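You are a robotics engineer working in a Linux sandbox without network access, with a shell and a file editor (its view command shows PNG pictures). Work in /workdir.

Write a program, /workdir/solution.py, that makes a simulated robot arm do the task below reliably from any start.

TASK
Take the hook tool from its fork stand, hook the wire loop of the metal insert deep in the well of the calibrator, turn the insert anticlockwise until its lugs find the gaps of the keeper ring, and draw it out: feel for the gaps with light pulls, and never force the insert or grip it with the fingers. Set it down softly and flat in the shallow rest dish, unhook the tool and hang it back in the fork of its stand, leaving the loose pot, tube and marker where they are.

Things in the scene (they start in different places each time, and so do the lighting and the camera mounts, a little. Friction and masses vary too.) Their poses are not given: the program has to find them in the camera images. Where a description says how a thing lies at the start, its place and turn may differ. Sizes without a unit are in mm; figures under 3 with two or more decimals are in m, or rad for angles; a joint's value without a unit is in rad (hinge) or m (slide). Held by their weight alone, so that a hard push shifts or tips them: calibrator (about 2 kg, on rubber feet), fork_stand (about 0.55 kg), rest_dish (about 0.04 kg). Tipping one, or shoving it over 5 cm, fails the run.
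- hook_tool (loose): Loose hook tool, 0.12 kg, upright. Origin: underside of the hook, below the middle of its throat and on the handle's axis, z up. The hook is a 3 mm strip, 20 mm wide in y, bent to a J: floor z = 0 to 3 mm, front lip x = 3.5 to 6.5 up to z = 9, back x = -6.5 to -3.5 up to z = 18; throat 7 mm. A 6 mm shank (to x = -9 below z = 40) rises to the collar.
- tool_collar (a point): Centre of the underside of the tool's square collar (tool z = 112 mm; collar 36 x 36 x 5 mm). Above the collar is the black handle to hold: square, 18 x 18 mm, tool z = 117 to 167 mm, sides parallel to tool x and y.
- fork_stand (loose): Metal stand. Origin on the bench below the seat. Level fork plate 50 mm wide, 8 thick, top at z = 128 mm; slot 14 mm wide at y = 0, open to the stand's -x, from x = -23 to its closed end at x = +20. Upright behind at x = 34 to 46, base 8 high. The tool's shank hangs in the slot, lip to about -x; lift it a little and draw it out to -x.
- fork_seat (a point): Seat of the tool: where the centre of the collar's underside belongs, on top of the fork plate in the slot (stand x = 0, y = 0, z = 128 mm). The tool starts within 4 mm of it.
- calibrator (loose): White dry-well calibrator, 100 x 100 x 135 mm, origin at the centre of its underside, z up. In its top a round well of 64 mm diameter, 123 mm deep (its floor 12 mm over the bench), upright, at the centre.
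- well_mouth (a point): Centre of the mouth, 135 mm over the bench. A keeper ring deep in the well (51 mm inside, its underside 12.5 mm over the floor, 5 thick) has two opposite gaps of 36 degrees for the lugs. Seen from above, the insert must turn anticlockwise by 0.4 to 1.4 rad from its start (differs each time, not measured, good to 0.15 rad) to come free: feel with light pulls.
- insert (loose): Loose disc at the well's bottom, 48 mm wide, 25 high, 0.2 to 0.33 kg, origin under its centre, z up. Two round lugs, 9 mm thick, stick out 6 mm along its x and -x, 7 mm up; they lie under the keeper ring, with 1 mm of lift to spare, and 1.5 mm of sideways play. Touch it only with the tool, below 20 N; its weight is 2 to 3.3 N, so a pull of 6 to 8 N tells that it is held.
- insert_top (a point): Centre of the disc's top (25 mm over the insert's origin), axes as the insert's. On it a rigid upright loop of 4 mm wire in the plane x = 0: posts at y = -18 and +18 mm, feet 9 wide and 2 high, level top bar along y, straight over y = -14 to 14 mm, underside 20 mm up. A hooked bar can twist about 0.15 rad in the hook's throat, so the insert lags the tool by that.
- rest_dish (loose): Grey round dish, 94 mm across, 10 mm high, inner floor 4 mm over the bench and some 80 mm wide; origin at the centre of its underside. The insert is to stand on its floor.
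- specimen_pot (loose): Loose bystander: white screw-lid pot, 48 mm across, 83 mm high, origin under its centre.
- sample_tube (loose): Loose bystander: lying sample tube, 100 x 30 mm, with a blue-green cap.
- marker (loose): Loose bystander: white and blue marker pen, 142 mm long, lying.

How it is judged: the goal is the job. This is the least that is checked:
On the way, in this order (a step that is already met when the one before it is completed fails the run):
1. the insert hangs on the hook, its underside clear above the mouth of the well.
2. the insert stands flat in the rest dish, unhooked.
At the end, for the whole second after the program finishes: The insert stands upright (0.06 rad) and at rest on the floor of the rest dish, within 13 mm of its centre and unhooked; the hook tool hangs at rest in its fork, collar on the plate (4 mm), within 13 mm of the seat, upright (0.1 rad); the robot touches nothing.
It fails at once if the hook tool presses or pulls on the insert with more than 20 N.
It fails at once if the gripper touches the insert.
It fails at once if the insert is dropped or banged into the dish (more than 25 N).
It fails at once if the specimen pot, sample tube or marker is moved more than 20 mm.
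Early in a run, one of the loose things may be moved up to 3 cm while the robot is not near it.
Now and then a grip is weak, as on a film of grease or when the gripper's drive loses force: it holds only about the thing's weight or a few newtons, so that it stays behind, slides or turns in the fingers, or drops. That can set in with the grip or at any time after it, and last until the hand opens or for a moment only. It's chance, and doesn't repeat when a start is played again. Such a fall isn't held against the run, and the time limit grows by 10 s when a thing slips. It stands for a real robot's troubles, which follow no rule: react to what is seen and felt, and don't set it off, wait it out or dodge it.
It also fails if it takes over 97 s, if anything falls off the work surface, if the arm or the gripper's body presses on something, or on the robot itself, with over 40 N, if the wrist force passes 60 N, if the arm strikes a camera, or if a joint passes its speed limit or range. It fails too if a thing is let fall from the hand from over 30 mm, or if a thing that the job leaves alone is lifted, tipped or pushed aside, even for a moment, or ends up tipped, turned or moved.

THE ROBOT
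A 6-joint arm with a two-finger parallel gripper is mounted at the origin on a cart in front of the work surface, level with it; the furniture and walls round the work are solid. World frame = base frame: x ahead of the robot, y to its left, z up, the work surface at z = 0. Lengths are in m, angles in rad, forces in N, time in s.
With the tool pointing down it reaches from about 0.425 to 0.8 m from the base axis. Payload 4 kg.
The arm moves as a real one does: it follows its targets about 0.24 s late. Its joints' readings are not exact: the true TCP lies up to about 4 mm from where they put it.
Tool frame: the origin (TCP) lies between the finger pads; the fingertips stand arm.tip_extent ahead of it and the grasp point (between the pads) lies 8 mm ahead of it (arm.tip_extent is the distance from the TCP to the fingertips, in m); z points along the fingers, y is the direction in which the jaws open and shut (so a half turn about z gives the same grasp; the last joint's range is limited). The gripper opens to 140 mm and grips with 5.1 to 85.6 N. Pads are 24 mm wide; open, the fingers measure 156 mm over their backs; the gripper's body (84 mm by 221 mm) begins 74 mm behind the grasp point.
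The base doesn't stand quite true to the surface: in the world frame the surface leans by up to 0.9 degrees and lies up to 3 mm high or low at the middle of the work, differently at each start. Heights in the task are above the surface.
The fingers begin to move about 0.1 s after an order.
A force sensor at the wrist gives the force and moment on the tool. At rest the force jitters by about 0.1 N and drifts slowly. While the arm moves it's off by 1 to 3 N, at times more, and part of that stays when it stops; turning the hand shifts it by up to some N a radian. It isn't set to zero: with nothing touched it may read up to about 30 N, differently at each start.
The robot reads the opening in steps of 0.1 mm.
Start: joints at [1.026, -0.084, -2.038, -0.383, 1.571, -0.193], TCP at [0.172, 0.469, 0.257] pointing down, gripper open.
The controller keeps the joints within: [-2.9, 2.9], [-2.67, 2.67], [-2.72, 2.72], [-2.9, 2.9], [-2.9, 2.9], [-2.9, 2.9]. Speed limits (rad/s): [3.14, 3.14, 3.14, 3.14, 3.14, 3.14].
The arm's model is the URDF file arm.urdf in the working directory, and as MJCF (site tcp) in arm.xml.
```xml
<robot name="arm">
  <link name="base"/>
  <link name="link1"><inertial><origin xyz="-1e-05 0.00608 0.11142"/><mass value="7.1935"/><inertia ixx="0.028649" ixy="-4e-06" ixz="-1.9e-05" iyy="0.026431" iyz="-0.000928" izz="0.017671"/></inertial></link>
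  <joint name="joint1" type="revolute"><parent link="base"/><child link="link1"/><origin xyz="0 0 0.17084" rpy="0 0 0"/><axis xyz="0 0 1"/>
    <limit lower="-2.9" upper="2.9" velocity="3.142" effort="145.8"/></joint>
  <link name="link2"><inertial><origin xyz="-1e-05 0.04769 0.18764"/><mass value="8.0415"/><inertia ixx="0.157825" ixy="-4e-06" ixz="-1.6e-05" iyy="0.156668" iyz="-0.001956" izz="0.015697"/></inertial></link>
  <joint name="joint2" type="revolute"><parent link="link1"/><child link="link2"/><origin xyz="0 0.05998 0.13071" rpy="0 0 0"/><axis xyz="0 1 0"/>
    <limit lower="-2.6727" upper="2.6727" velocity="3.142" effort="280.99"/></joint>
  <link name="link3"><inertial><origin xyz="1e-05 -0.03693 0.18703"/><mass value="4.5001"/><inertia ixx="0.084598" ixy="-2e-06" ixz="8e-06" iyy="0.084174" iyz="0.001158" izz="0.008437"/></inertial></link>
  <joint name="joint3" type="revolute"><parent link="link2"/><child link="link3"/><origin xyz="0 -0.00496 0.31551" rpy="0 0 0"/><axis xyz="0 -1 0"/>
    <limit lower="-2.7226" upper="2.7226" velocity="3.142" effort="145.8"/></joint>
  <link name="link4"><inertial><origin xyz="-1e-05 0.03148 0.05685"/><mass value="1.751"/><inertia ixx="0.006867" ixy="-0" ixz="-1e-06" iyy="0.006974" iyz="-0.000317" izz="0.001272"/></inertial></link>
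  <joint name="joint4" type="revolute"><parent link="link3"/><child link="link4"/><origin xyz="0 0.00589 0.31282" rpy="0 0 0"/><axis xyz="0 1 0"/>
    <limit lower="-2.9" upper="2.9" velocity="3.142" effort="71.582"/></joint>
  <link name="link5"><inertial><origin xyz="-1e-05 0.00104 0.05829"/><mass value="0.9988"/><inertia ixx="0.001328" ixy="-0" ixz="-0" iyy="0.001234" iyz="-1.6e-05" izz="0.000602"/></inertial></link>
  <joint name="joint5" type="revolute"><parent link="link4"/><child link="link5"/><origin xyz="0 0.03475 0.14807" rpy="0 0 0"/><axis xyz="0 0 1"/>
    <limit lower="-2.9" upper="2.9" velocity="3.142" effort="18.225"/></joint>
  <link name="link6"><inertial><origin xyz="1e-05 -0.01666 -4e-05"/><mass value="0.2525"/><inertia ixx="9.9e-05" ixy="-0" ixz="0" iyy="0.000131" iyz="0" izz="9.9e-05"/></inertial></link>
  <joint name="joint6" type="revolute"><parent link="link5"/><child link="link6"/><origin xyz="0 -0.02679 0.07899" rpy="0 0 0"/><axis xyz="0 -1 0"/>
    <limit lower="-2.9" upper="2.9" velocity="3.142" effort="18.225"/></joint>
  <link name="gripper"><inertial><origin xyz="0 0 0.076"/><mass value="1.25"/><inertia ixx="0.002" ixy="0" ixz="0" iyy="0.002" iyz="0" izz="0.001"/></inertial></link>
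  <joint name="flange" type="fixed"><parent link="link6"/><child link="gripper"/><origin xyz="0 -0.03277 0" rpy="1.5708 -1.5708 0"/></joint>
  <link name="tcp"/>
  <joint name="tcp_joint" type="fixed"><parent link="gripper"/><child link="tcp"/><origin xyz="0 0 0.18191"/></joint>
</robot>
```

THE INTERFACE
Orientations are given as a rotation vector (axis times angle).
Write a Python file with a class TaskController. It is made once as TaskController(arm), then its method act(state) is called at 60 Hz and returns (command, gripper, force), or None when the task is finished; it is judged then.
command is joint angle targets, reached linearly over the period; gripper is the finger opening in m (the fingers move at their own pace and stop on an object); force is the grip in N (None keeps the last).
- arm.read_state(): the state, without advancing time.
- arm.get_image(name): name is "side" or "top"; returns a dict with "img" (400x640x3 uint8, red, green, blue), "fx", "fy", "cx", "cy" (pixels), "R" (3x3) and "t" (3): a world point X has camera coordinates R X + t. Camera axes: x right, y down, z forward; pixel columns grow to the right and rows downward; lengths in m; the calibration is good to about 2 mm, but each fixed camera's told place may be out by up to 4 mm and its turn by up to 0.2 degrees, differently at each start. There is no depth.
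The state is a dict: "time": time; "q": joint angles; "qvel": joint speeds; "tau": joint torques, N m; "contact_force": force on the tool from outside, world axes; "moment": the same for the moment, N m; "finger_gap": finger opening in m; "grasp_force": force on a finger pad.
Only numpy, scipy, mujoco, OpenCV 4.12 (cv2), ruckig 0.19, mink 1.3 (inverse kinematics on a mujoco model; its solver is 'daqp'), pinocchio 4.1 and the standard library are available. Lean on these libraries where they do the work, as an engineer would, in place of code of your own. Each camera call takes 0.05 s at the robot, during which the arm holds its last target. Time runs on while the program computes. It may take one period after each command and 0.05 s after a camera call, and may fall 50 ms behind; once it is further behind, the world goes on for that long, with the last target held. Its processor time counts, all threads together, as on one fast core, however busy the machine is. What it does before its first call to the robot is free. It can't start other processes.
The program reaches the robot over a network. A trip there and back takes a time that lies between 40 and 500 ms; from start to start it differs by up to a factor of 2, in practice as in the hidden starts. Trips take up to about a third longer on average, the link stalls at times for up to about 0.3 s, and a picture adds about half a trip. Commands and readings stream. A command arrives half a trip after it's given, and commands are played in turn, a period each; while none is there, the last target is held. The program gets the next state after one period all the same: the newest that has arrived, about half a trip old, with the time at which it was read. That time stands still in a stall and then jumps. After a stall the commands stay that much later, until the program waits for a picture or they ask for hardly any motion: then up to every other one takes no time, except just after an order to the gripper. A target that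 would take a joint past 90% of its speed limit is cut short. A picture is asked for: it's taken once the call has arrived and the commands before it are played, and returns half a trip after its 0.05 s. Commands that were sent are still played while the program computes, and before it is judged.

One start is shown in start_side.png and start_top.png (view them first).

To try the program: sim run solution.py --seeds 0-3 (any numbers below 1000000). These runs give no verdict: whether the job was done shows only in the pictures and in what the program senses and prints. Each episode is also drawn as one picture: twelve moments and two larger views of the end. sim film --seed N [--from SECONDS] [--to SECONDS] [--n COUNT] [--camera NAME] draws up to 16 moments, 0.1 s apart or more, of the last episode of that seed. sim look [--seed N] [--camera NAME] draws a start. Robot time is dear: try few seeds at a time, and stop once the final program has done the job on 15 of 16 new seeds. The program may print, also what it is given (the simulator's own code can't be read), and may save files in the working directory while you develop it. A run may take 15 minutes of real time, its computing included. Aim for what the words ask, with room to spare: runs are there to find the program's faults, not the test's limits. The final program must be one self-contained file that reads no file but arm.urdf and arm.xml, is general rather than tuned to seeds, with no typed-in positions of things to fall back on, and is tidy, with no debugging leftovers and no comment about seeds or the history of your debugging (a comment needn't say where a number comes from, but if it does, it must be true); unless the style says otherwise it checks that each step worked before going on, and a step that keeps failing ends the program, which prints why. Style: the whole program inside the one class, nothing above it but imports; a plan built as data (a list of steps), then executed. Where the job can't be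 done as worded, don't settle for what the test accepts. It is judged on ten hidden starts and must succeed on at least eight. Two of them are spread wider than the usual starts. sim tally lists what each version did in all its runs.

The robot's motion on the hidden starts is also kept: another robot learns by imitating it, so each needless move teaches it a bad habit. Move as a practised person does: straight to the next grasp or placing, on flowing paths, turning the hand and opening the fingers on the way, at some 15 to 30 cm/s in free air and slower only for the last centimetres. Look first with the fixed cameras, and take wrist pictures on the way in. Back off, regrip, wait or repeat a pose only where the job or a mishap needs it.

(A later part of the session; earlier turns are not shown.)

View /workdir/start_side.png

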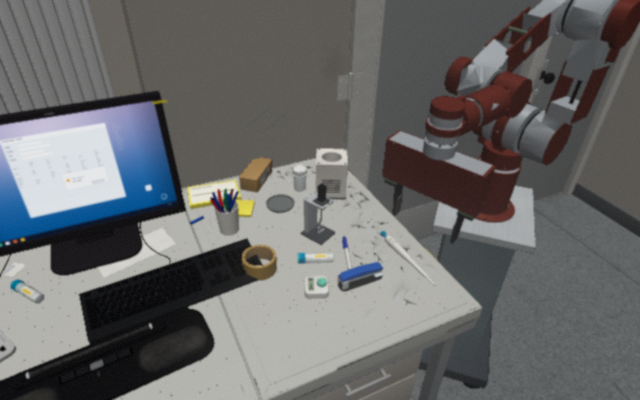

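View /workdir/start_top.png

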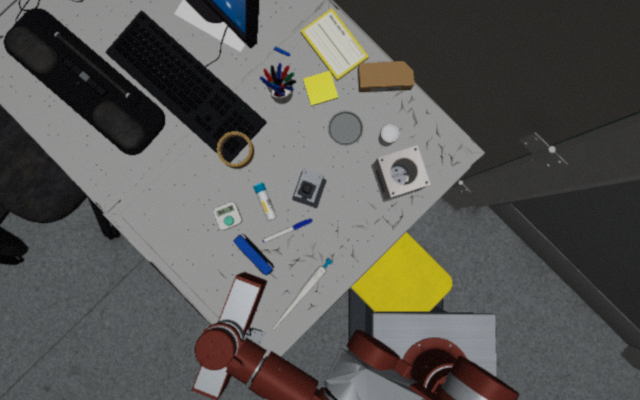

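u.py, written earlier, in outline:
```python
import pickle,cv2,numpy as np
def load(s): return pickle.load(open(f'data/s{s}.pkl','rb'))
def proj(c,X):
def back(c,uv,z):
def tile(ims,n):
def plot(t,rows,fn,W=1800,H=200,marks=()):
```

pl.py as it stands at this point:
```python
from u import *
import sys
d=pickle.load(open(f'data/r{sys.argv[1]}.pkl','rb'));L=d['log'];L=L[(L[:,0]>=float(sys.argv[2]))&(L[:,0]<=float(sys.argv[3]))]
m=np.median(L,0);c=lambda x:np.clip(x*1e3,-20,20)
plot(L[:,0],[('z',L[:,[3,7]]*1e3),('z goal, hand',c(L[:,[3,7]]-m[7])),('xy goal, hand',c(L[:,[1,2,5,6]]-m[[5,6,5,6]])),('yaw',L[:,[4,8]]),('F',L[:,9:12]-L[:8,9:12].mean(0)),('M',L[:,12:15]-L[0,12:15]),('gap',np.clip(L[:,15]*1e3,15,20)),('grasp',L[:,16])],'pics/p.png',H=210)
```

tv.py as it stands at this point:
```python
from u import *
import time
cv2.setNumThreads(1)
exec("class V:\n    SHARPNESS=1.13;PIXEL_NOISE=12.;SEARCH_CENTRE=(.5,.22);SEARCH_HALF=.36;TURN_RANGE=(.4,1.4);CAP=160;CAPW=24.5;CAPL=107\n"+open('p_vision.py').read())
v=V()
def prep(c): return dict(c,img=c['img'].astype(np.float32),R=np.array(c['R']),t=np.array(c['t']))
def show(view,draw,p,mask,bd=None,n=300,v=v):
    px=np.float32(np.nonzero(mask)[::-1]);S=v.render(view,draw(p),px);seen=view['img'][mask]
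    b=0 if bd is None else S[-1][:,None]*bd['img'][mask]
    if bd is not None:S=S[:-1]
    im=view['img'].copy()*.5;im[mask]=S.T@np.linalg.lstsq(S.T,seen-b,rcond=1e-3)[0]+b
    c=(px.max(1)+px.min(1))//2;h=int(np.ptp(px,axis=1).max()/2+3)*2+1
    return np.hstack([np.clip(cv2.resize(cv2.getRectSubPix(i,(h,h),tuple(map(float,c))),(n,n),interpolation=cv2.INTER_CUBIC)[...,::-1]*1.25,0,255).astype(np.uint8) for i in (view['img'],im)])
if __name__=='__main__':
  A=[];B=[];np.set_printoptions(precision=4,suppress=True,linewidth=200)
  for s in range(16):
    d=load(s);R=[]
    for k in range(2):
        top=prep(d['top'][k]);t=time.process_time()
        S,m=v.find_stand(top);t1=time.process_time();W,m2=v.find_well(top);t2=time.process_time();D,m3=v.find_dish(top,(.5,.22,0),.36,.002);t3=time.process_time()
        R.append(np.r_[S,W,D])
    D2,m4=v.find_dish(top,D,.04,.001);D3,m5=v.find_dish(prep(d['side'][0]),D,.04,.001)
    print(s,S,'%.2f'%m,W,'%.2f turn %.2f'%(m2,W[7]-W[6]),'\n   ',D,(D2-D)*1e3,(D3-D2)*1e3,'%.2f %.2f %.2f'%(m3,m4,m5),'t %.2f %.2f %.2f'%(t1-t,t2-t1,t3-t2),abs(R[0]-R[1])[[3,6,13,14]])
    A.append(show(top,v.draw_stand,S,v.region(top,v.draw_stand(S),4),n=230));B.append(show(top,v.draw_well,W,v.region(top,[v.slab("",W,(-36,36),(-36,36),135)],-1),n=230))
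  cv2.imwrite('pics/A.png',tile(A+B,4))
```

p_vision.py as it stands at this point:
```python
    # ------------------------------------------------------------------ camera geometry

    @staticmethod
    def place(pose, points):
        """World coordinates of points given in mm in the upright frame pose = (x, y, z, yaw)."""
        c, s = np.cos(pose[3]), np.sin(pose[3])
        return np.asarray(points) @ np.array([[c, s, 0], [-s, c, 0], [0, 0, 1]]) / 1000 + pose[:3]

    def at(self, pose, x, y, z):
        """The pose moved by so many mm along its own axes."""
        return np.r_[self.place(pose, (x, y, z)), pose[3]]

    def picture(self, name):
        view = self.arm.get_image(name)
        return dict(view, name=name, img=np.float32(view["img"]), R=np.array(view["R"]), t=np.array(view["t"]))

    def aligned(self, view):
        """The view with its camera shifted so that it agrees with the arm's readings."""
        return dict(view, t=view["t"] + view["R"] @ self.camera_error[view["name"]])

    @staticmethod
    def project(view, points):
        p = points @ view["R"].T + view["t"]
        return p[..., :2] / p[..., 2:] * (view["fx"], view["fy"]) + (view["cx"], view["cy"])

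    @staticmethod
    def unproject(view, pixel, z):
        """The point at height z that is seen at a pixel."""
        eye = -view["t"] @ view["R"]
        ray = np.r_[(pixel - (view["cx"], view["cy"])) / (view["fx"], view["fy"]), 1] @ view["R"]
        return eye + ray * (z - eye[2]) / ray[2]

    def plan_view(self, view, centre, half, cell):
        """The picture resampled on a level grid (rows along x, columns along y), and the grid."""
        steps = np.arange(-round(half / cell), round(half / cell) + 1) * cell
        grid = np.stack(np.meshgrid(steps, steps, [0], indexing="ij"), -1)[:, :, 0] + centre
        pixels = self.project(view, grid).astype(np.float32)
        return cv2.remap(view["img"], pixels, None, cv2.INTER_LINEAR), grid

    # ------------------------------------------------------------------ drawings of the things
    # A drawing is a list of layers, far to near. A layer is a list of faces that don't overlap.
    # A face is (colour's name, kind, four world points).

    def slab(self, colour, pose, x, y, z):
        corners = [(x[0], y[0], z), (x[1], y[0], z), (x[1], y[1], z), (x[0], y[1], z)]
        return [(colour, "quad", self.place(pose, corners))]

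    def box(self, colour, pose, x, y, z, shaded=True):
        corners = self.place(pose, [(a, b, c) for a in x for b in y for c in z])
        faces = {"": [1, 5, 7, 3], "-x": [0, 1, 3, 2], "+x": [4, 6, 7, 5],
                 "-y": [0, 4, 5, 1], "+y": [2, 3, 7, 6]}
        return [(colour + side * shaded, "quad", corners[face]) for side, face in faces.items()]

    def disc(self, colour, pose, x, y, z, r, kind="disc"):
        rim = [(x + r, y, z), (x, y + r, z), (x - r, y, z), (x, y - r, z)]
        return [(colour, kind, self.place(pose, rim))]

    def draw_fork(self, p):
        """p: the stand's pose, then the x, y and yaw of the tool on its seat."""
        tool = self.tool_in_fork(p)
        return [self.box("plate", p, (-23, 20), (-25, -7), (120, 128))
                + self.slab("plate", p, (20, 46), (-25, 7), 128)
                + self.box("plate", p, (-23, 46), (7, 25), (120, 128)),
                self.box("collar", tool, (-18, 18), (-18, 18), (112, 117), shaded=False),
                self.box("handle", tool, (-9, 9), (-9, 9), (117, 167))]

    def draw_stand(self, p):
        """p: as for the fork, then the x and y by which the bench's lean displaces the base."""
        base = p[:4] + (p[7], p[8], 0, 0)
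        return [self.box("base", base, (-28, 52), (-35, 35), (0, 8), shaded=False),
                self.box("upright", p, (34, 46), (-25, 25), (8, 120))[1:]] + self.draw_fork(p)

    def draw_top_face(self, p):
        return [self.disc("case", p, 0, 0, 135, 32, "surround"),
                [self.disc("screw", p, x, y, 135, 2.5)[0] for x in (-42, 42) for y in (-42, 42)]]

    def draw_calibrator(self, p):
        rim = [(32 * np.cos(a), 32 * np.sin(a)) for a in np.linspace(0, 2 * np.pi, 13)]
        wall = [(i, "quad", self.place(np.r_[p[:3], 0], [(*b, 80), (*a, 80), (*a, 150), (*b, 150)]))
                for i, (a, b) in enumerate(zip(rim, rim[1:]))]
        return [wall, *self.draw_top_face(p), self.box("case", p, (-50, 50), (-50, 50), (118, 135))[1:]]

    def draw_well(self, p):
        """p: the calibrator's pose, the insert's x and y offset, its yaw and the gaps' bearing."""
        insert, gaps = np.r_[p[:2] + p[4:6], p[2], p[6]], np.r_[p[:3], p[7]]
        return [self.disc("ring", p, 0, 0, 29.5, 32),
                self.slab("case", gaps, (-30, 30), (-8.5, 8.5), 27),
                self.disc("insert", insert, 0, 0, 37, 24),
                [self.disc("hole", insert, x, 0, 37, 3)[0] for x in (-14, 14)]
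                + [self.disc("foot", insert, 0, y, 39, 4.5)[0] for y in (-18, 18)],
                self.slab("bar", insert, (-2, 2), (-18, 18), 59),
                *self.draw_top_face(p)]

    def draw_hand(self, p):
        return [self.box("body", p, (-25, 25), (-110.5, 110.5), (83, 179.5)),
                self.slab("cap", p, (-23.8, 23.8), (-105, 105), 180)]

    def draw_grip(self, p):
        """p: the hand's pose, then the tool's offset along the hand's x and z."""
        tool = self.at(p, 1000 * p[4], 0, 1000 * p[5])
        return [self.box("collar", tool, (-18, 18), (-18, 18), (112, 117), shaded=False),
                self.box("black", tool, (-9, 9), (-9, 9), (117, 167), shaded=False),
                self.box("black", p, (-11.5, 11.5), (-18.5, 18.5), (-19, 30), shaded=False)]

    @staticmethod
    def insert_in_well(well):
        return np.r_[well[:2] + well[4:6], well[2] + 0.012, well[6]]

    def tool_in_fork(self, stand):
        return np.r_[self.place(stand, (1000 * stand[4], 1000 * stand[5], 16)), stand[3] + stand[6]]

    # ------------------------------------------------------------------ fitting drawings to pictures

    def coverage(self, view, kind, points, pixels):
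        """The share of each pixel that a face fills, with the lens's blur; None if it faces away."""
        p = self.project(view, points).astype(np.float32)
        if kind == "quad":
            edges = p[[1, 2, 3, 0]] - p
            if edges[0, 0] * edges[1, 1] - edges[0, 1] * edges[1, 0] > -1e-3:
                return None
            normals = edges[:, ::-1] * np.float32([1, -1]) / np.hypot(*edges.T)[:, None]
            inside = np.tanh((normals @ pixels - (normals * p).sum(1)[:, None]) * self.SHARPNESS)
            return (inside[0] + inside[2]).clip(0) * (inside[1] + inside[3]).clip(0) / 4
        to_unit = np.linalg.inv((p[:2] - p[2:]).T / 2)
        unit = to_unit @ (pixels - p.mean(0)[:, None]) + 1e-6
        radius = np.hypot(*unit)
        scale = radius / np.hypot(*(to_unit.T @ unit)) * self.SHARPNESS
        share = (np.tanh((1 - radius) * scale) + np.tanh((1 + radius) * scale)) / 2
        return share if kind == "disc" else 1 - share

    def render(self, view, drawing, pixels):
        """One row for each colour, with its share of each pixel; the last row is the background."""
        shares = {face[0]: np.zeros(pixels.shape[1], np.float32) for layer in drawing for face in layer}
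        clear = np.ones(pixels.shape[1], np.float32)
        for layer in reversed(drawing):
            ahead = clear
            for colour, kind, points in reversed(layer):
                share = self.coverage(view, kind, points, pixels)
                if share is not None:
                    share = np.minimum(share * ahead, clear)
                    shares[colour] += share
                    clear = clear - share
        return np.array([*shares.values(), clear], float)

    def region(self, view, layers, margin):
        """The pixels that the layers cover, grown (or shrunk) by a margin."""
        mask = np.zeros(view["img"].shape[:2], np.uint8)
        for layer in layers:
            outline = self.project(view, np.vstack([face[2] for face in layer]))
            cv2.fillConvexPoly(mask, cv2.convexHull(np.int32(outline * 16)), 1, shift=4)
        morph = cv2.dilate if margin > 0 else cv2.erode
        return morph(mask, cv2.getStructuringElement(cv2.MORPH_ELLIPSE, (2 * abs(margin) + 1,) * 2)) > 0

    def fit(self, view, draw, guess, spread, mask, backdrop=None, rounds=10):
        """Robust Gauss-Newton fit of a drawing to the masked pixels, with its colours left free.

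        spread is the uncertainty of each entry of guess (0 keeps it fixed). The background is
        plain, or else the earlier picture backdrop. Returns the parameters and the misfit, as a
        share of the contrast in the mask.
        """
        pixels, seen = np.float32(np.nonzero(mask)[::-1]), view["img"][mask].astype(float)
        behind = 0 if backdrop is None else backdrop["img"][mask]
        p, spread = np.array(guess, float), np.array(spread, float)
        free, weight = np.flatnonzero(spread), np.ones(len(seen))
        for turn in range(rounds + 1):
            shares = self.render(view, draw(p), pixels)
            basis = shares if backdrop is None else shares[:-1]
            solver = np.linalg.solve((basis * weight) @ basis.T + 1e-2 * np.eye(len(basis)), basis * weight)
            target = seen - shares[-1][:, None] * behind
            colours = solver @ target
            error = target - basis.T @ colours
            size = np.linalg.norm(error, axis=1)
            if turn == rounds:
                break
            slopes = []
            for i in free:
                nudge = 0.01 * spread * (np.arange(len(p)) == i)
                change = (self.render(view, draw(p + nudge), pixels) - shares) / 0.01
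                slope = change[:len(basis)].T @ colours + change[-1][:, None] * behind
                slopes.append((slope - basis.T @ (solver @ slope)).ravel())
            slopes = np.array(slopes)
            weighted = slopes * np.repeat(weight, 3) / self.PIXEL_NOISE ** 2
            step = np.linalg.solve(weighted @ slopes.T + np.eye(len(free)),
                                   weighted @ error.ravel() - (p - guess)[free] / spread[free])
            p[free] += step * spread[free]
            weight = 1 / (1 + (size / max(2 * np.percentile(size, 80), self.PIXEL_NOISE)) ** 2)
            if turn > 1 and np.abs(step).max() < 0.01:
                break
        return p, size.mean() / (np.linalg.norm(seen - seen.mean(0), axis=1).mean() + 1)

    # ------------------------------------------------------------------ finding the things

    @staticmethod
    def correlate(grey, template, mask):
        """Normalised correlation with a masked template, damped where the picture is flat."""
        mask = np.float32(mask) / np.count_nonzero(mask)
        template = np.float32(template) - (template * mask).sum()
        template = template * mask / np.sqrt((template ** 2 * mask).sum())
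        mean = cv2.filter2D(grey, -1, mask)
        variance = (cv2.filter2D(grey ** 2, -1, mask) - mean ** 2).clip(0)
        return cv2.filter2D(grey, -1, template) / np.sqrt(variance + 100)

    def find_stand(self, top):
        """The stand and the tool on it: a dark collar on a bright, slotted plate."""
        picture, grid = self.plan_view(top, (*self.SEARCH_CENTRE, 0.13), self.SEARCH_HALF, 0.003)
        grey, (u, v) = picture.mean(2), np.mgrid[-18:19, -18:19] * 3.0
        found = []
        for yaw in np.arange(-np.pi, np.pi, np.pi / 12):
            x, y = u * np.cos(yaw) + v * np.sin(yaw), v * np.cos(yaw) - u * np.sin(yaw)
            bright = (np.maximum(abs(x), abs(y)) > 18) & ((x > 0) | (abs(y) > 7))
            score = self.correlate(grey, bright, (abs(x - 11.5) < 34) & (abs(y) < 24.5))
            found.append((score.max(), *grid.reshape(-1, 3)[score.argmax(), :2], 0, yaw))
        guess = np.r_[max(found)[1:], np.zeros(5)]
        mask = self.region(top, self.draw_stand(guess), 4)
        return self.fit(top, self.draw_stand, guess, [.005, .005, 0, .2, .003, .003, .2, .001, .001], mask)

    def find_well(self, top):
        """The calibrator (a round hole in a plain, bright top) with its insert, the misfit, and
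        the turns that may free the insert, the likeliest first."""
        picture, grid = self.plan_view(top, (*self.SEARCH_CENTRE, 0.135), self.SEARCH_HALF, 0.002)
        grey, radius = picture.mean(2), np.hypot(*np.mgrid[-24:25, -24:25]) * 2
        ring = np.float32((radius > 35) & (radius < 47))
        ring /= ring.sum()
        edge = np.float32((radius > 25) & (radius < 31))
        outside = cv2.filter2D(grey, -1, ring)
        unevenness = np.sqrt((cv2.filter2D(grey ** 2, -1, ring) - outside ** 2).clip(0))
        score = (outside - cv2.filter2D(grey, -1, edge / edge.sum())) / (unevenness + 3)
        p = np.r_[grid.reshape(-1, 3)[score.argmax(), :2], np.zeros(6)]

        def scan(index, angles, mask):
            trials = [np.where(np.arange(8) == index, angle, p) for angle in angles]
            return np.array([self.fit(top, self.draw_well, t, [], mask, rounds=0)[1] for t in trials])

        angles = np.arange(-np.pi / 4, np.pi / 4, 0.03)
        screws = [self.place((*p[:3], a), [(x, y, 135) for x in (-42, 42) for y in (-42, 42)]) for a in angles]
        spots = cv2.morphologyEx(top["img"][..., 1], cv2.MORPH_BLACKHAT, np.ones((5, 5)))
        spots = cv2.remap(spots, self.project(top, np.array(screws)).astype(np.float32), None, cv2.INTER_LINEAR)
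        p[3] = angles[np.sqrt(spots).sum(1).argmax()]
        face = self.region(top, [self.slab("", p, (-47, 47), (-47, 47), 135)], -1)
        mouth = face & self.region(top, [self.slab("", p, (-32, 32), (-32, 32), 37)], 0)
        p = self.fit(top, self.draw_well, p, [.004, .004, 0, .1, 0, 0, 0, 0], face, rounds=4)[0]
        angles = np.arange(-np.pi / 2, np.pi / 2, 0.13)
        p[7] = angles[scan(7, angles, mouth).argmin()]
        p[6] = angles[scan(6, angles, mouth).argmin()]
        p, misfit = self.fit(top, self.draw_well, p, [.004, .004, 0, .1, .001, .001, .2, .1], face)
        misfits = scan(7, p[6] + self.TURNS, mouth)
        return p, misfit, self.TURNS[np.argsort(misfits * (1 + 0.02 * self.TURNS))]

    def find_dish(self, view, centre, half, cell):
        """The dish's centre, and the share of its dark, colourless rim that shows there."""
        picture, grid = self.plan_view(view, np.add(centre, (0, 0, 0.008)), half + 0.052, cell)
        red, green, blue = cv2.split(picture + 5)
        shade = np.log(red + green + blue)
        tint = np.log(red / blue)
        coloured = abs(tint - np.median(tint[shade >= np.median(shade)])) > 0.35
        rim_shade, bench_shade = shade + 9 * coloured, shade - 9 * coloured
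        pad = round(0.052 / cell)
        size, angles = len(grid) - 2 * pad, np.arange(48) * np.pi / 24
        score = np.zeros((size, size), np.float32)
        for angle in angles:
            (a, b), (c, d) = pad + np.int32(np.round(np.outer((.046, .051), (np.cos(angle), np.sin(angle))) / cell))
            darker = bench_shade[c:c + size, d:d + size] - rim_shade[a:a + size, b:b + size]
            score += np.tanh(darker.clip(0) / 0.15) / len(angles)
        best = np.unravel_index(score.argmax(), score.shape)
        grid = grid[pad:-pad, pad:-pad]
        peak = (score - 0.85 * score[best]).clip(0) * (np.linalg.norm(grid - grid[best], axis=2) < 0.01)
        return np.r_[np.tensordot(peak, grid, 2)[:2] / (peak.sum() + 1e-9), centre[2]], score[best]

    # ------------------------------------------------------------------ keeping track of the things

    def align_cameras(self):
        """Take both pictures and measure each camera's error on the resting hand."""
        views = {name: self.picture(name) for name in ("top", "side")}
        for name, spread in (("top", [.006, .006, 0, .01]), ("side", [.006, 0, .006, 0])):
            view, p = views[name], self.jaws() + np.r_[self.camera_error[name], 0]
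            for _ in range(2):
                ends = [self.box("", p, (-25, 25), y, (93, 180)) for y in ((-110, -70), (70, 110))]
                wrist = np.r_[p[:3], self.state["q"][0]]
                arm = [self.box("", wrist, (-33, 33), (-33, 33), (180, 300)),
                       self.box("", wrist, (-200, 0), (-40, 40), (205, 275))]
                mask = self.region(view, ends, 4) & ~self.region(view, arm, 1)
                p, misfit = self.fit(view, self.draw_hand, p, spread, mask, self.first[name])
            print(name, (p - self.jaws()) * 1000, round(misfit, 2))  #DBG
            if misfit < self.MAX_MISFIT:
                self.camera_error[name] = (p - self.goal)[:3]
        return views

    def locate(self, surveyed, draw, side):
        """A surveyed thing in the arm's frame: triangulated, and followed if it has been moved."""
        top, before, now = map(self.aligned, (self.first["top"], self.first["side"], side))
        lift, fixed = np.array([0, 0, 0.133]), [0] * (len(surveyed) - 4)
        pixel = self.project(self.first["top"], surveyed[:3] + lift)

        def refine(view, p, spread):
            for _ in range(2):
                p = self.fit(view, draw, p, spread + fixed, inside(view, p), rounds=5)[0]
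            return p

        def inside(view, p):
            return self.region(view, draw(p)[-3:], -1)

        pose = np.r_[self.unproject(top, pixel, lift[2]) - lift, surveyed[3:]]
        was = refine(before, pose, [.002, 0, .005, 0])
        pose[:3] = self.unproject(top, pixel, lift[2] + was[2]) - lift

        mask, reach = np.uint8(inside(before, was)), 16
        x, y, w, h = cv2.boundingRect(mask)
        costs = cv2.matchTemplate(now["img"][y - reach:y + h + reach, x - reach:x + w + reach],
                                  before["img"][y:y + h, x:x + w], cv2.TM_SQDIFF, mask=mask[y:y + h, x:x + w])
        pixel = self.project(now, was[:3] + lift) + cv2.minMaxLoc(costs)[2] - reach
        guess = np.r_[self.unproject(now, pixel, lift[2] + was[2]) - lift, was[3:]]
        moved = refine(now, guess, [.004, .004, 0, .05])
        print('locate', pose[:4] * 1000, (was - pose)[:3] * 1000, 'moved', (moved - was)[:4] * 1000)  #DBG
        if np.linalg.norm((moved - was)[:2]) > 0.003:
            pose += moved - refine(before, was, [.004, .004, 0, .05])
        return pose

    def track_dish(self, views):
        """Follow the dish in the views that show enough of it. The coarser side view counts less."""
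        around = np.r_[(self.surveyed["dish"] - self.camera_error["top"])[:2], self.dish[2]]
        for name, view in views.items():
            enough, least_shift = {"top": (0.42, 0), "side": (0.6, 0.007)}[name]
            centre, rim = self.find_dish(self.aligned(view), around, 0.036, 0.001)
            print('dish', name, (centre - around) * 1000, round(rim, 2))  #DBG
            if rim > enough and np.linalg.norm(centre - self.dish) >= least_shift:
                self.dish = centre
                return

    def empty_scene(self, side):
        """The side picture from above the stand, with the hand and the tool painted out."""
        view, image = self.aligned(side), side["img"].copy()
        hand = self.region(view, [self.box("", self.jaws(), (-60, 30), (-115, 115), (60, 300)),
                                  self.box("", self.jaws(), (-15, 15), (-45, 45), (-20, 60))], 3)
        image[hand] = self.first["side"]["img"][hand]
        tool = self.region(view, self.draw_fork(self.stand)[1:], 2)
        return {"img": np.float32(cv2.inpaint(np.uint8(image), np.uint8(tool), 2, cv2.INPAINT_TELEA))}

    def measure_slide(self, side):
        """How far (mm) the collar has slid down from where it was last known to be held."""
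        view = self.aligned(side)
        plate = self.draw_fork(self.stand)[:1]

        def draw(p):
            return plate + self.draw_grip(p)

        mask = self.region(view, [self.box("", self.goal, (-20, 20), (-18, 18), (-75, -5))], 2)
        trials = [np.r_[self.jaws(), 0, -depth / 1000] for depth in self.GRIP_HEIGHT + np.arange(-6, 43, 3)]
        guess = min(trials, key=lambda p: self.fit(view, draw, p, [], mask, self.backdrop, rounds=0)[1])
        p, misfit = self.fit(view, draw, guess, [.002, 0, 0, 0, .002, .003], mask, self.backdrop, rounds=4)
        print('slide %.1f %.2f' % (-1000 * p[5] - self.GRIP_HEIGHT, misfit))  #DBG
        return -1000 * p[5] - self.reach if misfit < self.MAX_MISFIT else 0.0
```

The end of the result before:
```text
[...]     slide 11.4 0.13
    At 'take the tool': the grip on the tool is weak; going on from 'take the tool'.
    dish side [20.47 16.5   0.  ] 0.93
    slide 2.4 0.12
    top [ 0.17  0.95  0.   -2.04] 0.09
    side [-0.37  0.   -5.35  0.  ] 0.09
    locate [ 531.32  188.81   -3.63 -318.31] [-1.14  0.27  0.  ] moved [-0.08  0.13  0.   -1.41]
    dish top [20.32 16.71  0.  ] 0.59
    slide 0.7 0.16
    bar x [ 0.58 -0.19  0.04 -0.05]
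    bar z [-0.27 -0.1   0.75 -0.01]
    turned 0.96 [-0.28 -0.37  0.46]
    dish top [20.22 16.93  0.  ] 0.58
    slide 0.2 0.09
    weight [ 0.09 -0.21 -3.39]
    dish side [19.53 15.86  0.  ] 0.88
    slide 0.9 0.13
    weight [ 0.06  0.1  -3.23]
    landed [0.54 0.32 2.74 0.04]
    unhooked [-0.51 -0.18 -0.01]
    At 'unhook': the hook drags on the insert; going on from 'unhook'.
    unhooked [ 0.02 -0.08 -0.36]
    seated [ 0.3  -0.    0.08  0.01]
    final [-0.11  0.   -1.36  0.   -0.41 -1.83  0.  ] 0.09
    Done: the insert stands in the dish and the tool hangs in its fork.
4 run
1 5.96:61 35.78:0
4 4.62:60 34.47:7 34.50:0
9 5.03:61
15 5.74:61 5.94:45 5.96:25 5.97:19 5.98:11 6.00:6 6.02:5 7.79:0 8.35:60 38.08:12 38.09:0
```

```bash
cd /workdir; python3 - <<'E'
s=open('p_vision.py').read()
a=s.index("    def find_dish");b=s.index("    # ------------------------------------------------------------------ keeping")
s=s[:a]+'''    def find_dish(self, view, centre, half, cell):
        """The dish's centre, and the share of its rim that shows there: a dark, colourless line on plain bench."""
        picture, grid = self.plan_view(view, np.add(centre, (0, 0, 0.008)), half + 0.056, cell)
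        red, green, blue = cv2.split(picture + 5)
        shade, tint = np.log(red + green + blue), np.log(red / blue)
        bright = shade >= np.median(shade)
        grey = abs(tint - np.median(tint[bright])) < 0.3
        bench = grey & (shade > np.median(shade[bright]) - 0.5)
        pad = round(0.056 / cell)
        size, angles = len(grid) - 2 * pad, np.arange(48) * np.pi / 24
        score = np.zeros((size, size), np.float32)
        for angle in angles:
            offsets = np.round(np.outer((.046, .051, .055), (np.cos(angle), np.sin(angle))) / cell)
            rim, outside, beyond = (np.s_[i:i + size, j:j + size] for i, j in pad + np.int32(offsets))
            darker = np.minimum(shade[outside], shade[beyond]) - shade[rim]
            score += np.tanh(darker / 0.06) * (grey[rim] & bench[outside] & bench[beyond]) / len(angles)
        best = np.unravel_index(score.argmax(), score.shape)
        grid = grid[pad:-pad, pad:-pad]
        peak = (score - 0.85 * score[best]).clip(0) * (np.linalg.norm(grid - grid[best], axis=2) < 0.01)
        return np.r_[np.tensordot(peak, grid, 2)[:2] / (peak.sum() + 1e-9), centre[2]], score[best]

'''+s[b:]
open('p_vision.py','w').write(s)
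E
cat > t5.py <<'E'
from tv import prep
from u import *
import glob
np.set_printoptions(precision=1,suppress=True,linewidth=200)
src=open('p_head.py').read()+open('p_vision.py').read().replace("        peak = (score","        self.second=score[np.linalg.norm(grid - grid[best], axis=2) > (.04 if half>.1 else .015)].max()\n        peak = (score")
exec(src);c=TaskController(None)
for f in sorted(glob.glob('data/r[0-9]*.pkl'),key=lambda f:int(f[6:-4])):
    P=[prep(p) for p in pickle.load(open(f,'rb'))['pics']]
    D,m=c.find_dish(P[0],(.5,.22,0),.36,.002);o='%s %s %.2f/%.2f |'%(f[6:-4],D[:2]*1e3,m,c.second)
    for p in P[2:]:
        d,m=c.find_dish(p,D,.04,.001);o+=' %s(%.0f,%.0f)%.2f'%(p['name'][0],*(d-D)[:2]*1e3,m)
    print(o)
E
python3 t5.py; python3 pl.py 15 28 34
```

View /workdir/pics/p.png

```text
0 [559.9 386. ] 1.00/0.50 | t(0,-0)1.00 s(-8,7)1.00 s(-6,-9)1.00 t(3,-17)1.00 s(-6,-9)1.00 s(-6,-9)1.00 s(-6,-8)0.95 s(-4,-11)0.93
1 [638.7  48. ] 0.97/0.49 | t(20,-11)0.71 s(29,-40)0.24 s(29,-40)0.24 t(21,-10)0.79 s(29,-40)0.24 t(21,-10)0.81 s(30,-40)0.34 s(29,-40)0.35 s(29,-40)0.25
2 [614.7 256.1] 1.00/0.50 | t(15,10)1.00 s(13,24)1.00 s(13,24)1.00 t(15,10)1.00 s(13,24)1.00 s(13,24)1.00 s(13,23)0.89 s(14,21)0.91
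3 [587.4 272.8] 0.99/0.48 | t(21,-8)0.99 s(20,-7)1.00 s(20,-7)1.00 t(21,-8)0.85 s(20,-7)1.00 s(20,-7)1.00 s(20,-7)0.89 s(21,-8)0.87
4 [644.9  93.2] 0.97/0.50 | t(0,-0)0.98 s(8,-1)0.43 s(23,-8)0.49 t(16,-10)0.55 s(23,-8)0.49 t(18,-8)0.76 s(25,-7)0.39 s(23,-6)0.36 s(24,-8)0.32
5 [598.8 102.2] 0.94/0.49 | t(-3,1)0.58 s(-3,11)0.70 s(-28,24)0.86 t(-26,12)0.88 s(-28,23)0.87
6 [565.9 321.3] 0.96/0.50 | t(0,-0)0.97 s(0,2)1.00 s(23,-1)1.00 t(23,-3)0.98 s(24,-1)1.00 s(23,-1)1.00 s(24,-1)0.96 s(24,-2)0.89
7 [577.2 361.7] 0.98/0.50 | t(-0,-0)0.99 s(-1,4)1.00 s(-15,-3)1.00 t(-14,-8)0.99 s(-15,-3)1.00 s(-15,-3)1.00 s(-15,-4)0.95 s(-14,-5)0.92
8 [590.1 344.8] 0.96/0.51 | t(15,3)0.98 s(14,6)1.00 s(14,6)1.00 t(15,3)0.98 s(14,6)1.00 s(14,6)1.00 s(14,6)0.95 s(15,3)0.85
9 [541.5 284.5] 0.89/0.52 | t(17,8)0.58 s(12,21)0.99 s(12,21)0.99 t(18,8)0.86 s(12,21)0.99 t(18,8)0.87 s(12,21)0.99 s(12,21)0.99
10 [549.6  -7.2] 0.97/0.50 | t(0,-0)0.98 s(-3,8)0.67 s(4,-9)0.56 t(6,-20)0.98 s(7,-8)0.98 s(6,-7)0.88 s(7,-9)0.87 s(7,-9)0.78
11 [649.5 142. ] 1.00/0.50 | t(0,-0)1.00 s(12,3)0.99 s(3,30)1.00 t(-9,25)1.00 s(3,30)1.00 s(3,30)1.00 s(3,30)0.90 s(4,29)0.80
12 [503.7 382. ] 1.00/0.49 | t(-13,9)1.00 s(-11,8)1.00 s(-11,8)1.00 t(-13,9)1.00 s(-11,8)1.00 s(-11,8)1.00 s(-11,9)0.97 s(-11,7)0.82
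13 [598.3 177.3] 0.98/0.49 | t(-6,-27)0.99 s(-19,-25)0.87 s(-19,-25)0.87 t(-6,-27)0.99 s(-20,-25)0.91 s(-18,-24)0.81 s(-19,-26)0.78 s(-18,-26)0.70
14 [626.5 286.2] 1.00/0.51 | t(0,0)1.00 s(3,-1)1.00 s(23,-7)1.00 t(20,-6)0.72 s(23,-7)1.00
15 [486.3 333.4] 0.83/0.52 | t(-0,-0)0.82 s(-5,9)1.00 s(15,25)1.00 s(15,25)1.00 t(20,17)0.85 s(15,25)1.00 t(20,17)0.85 s(15,25)1.00 s(15,25)0.96 s(15,23)0.95
```

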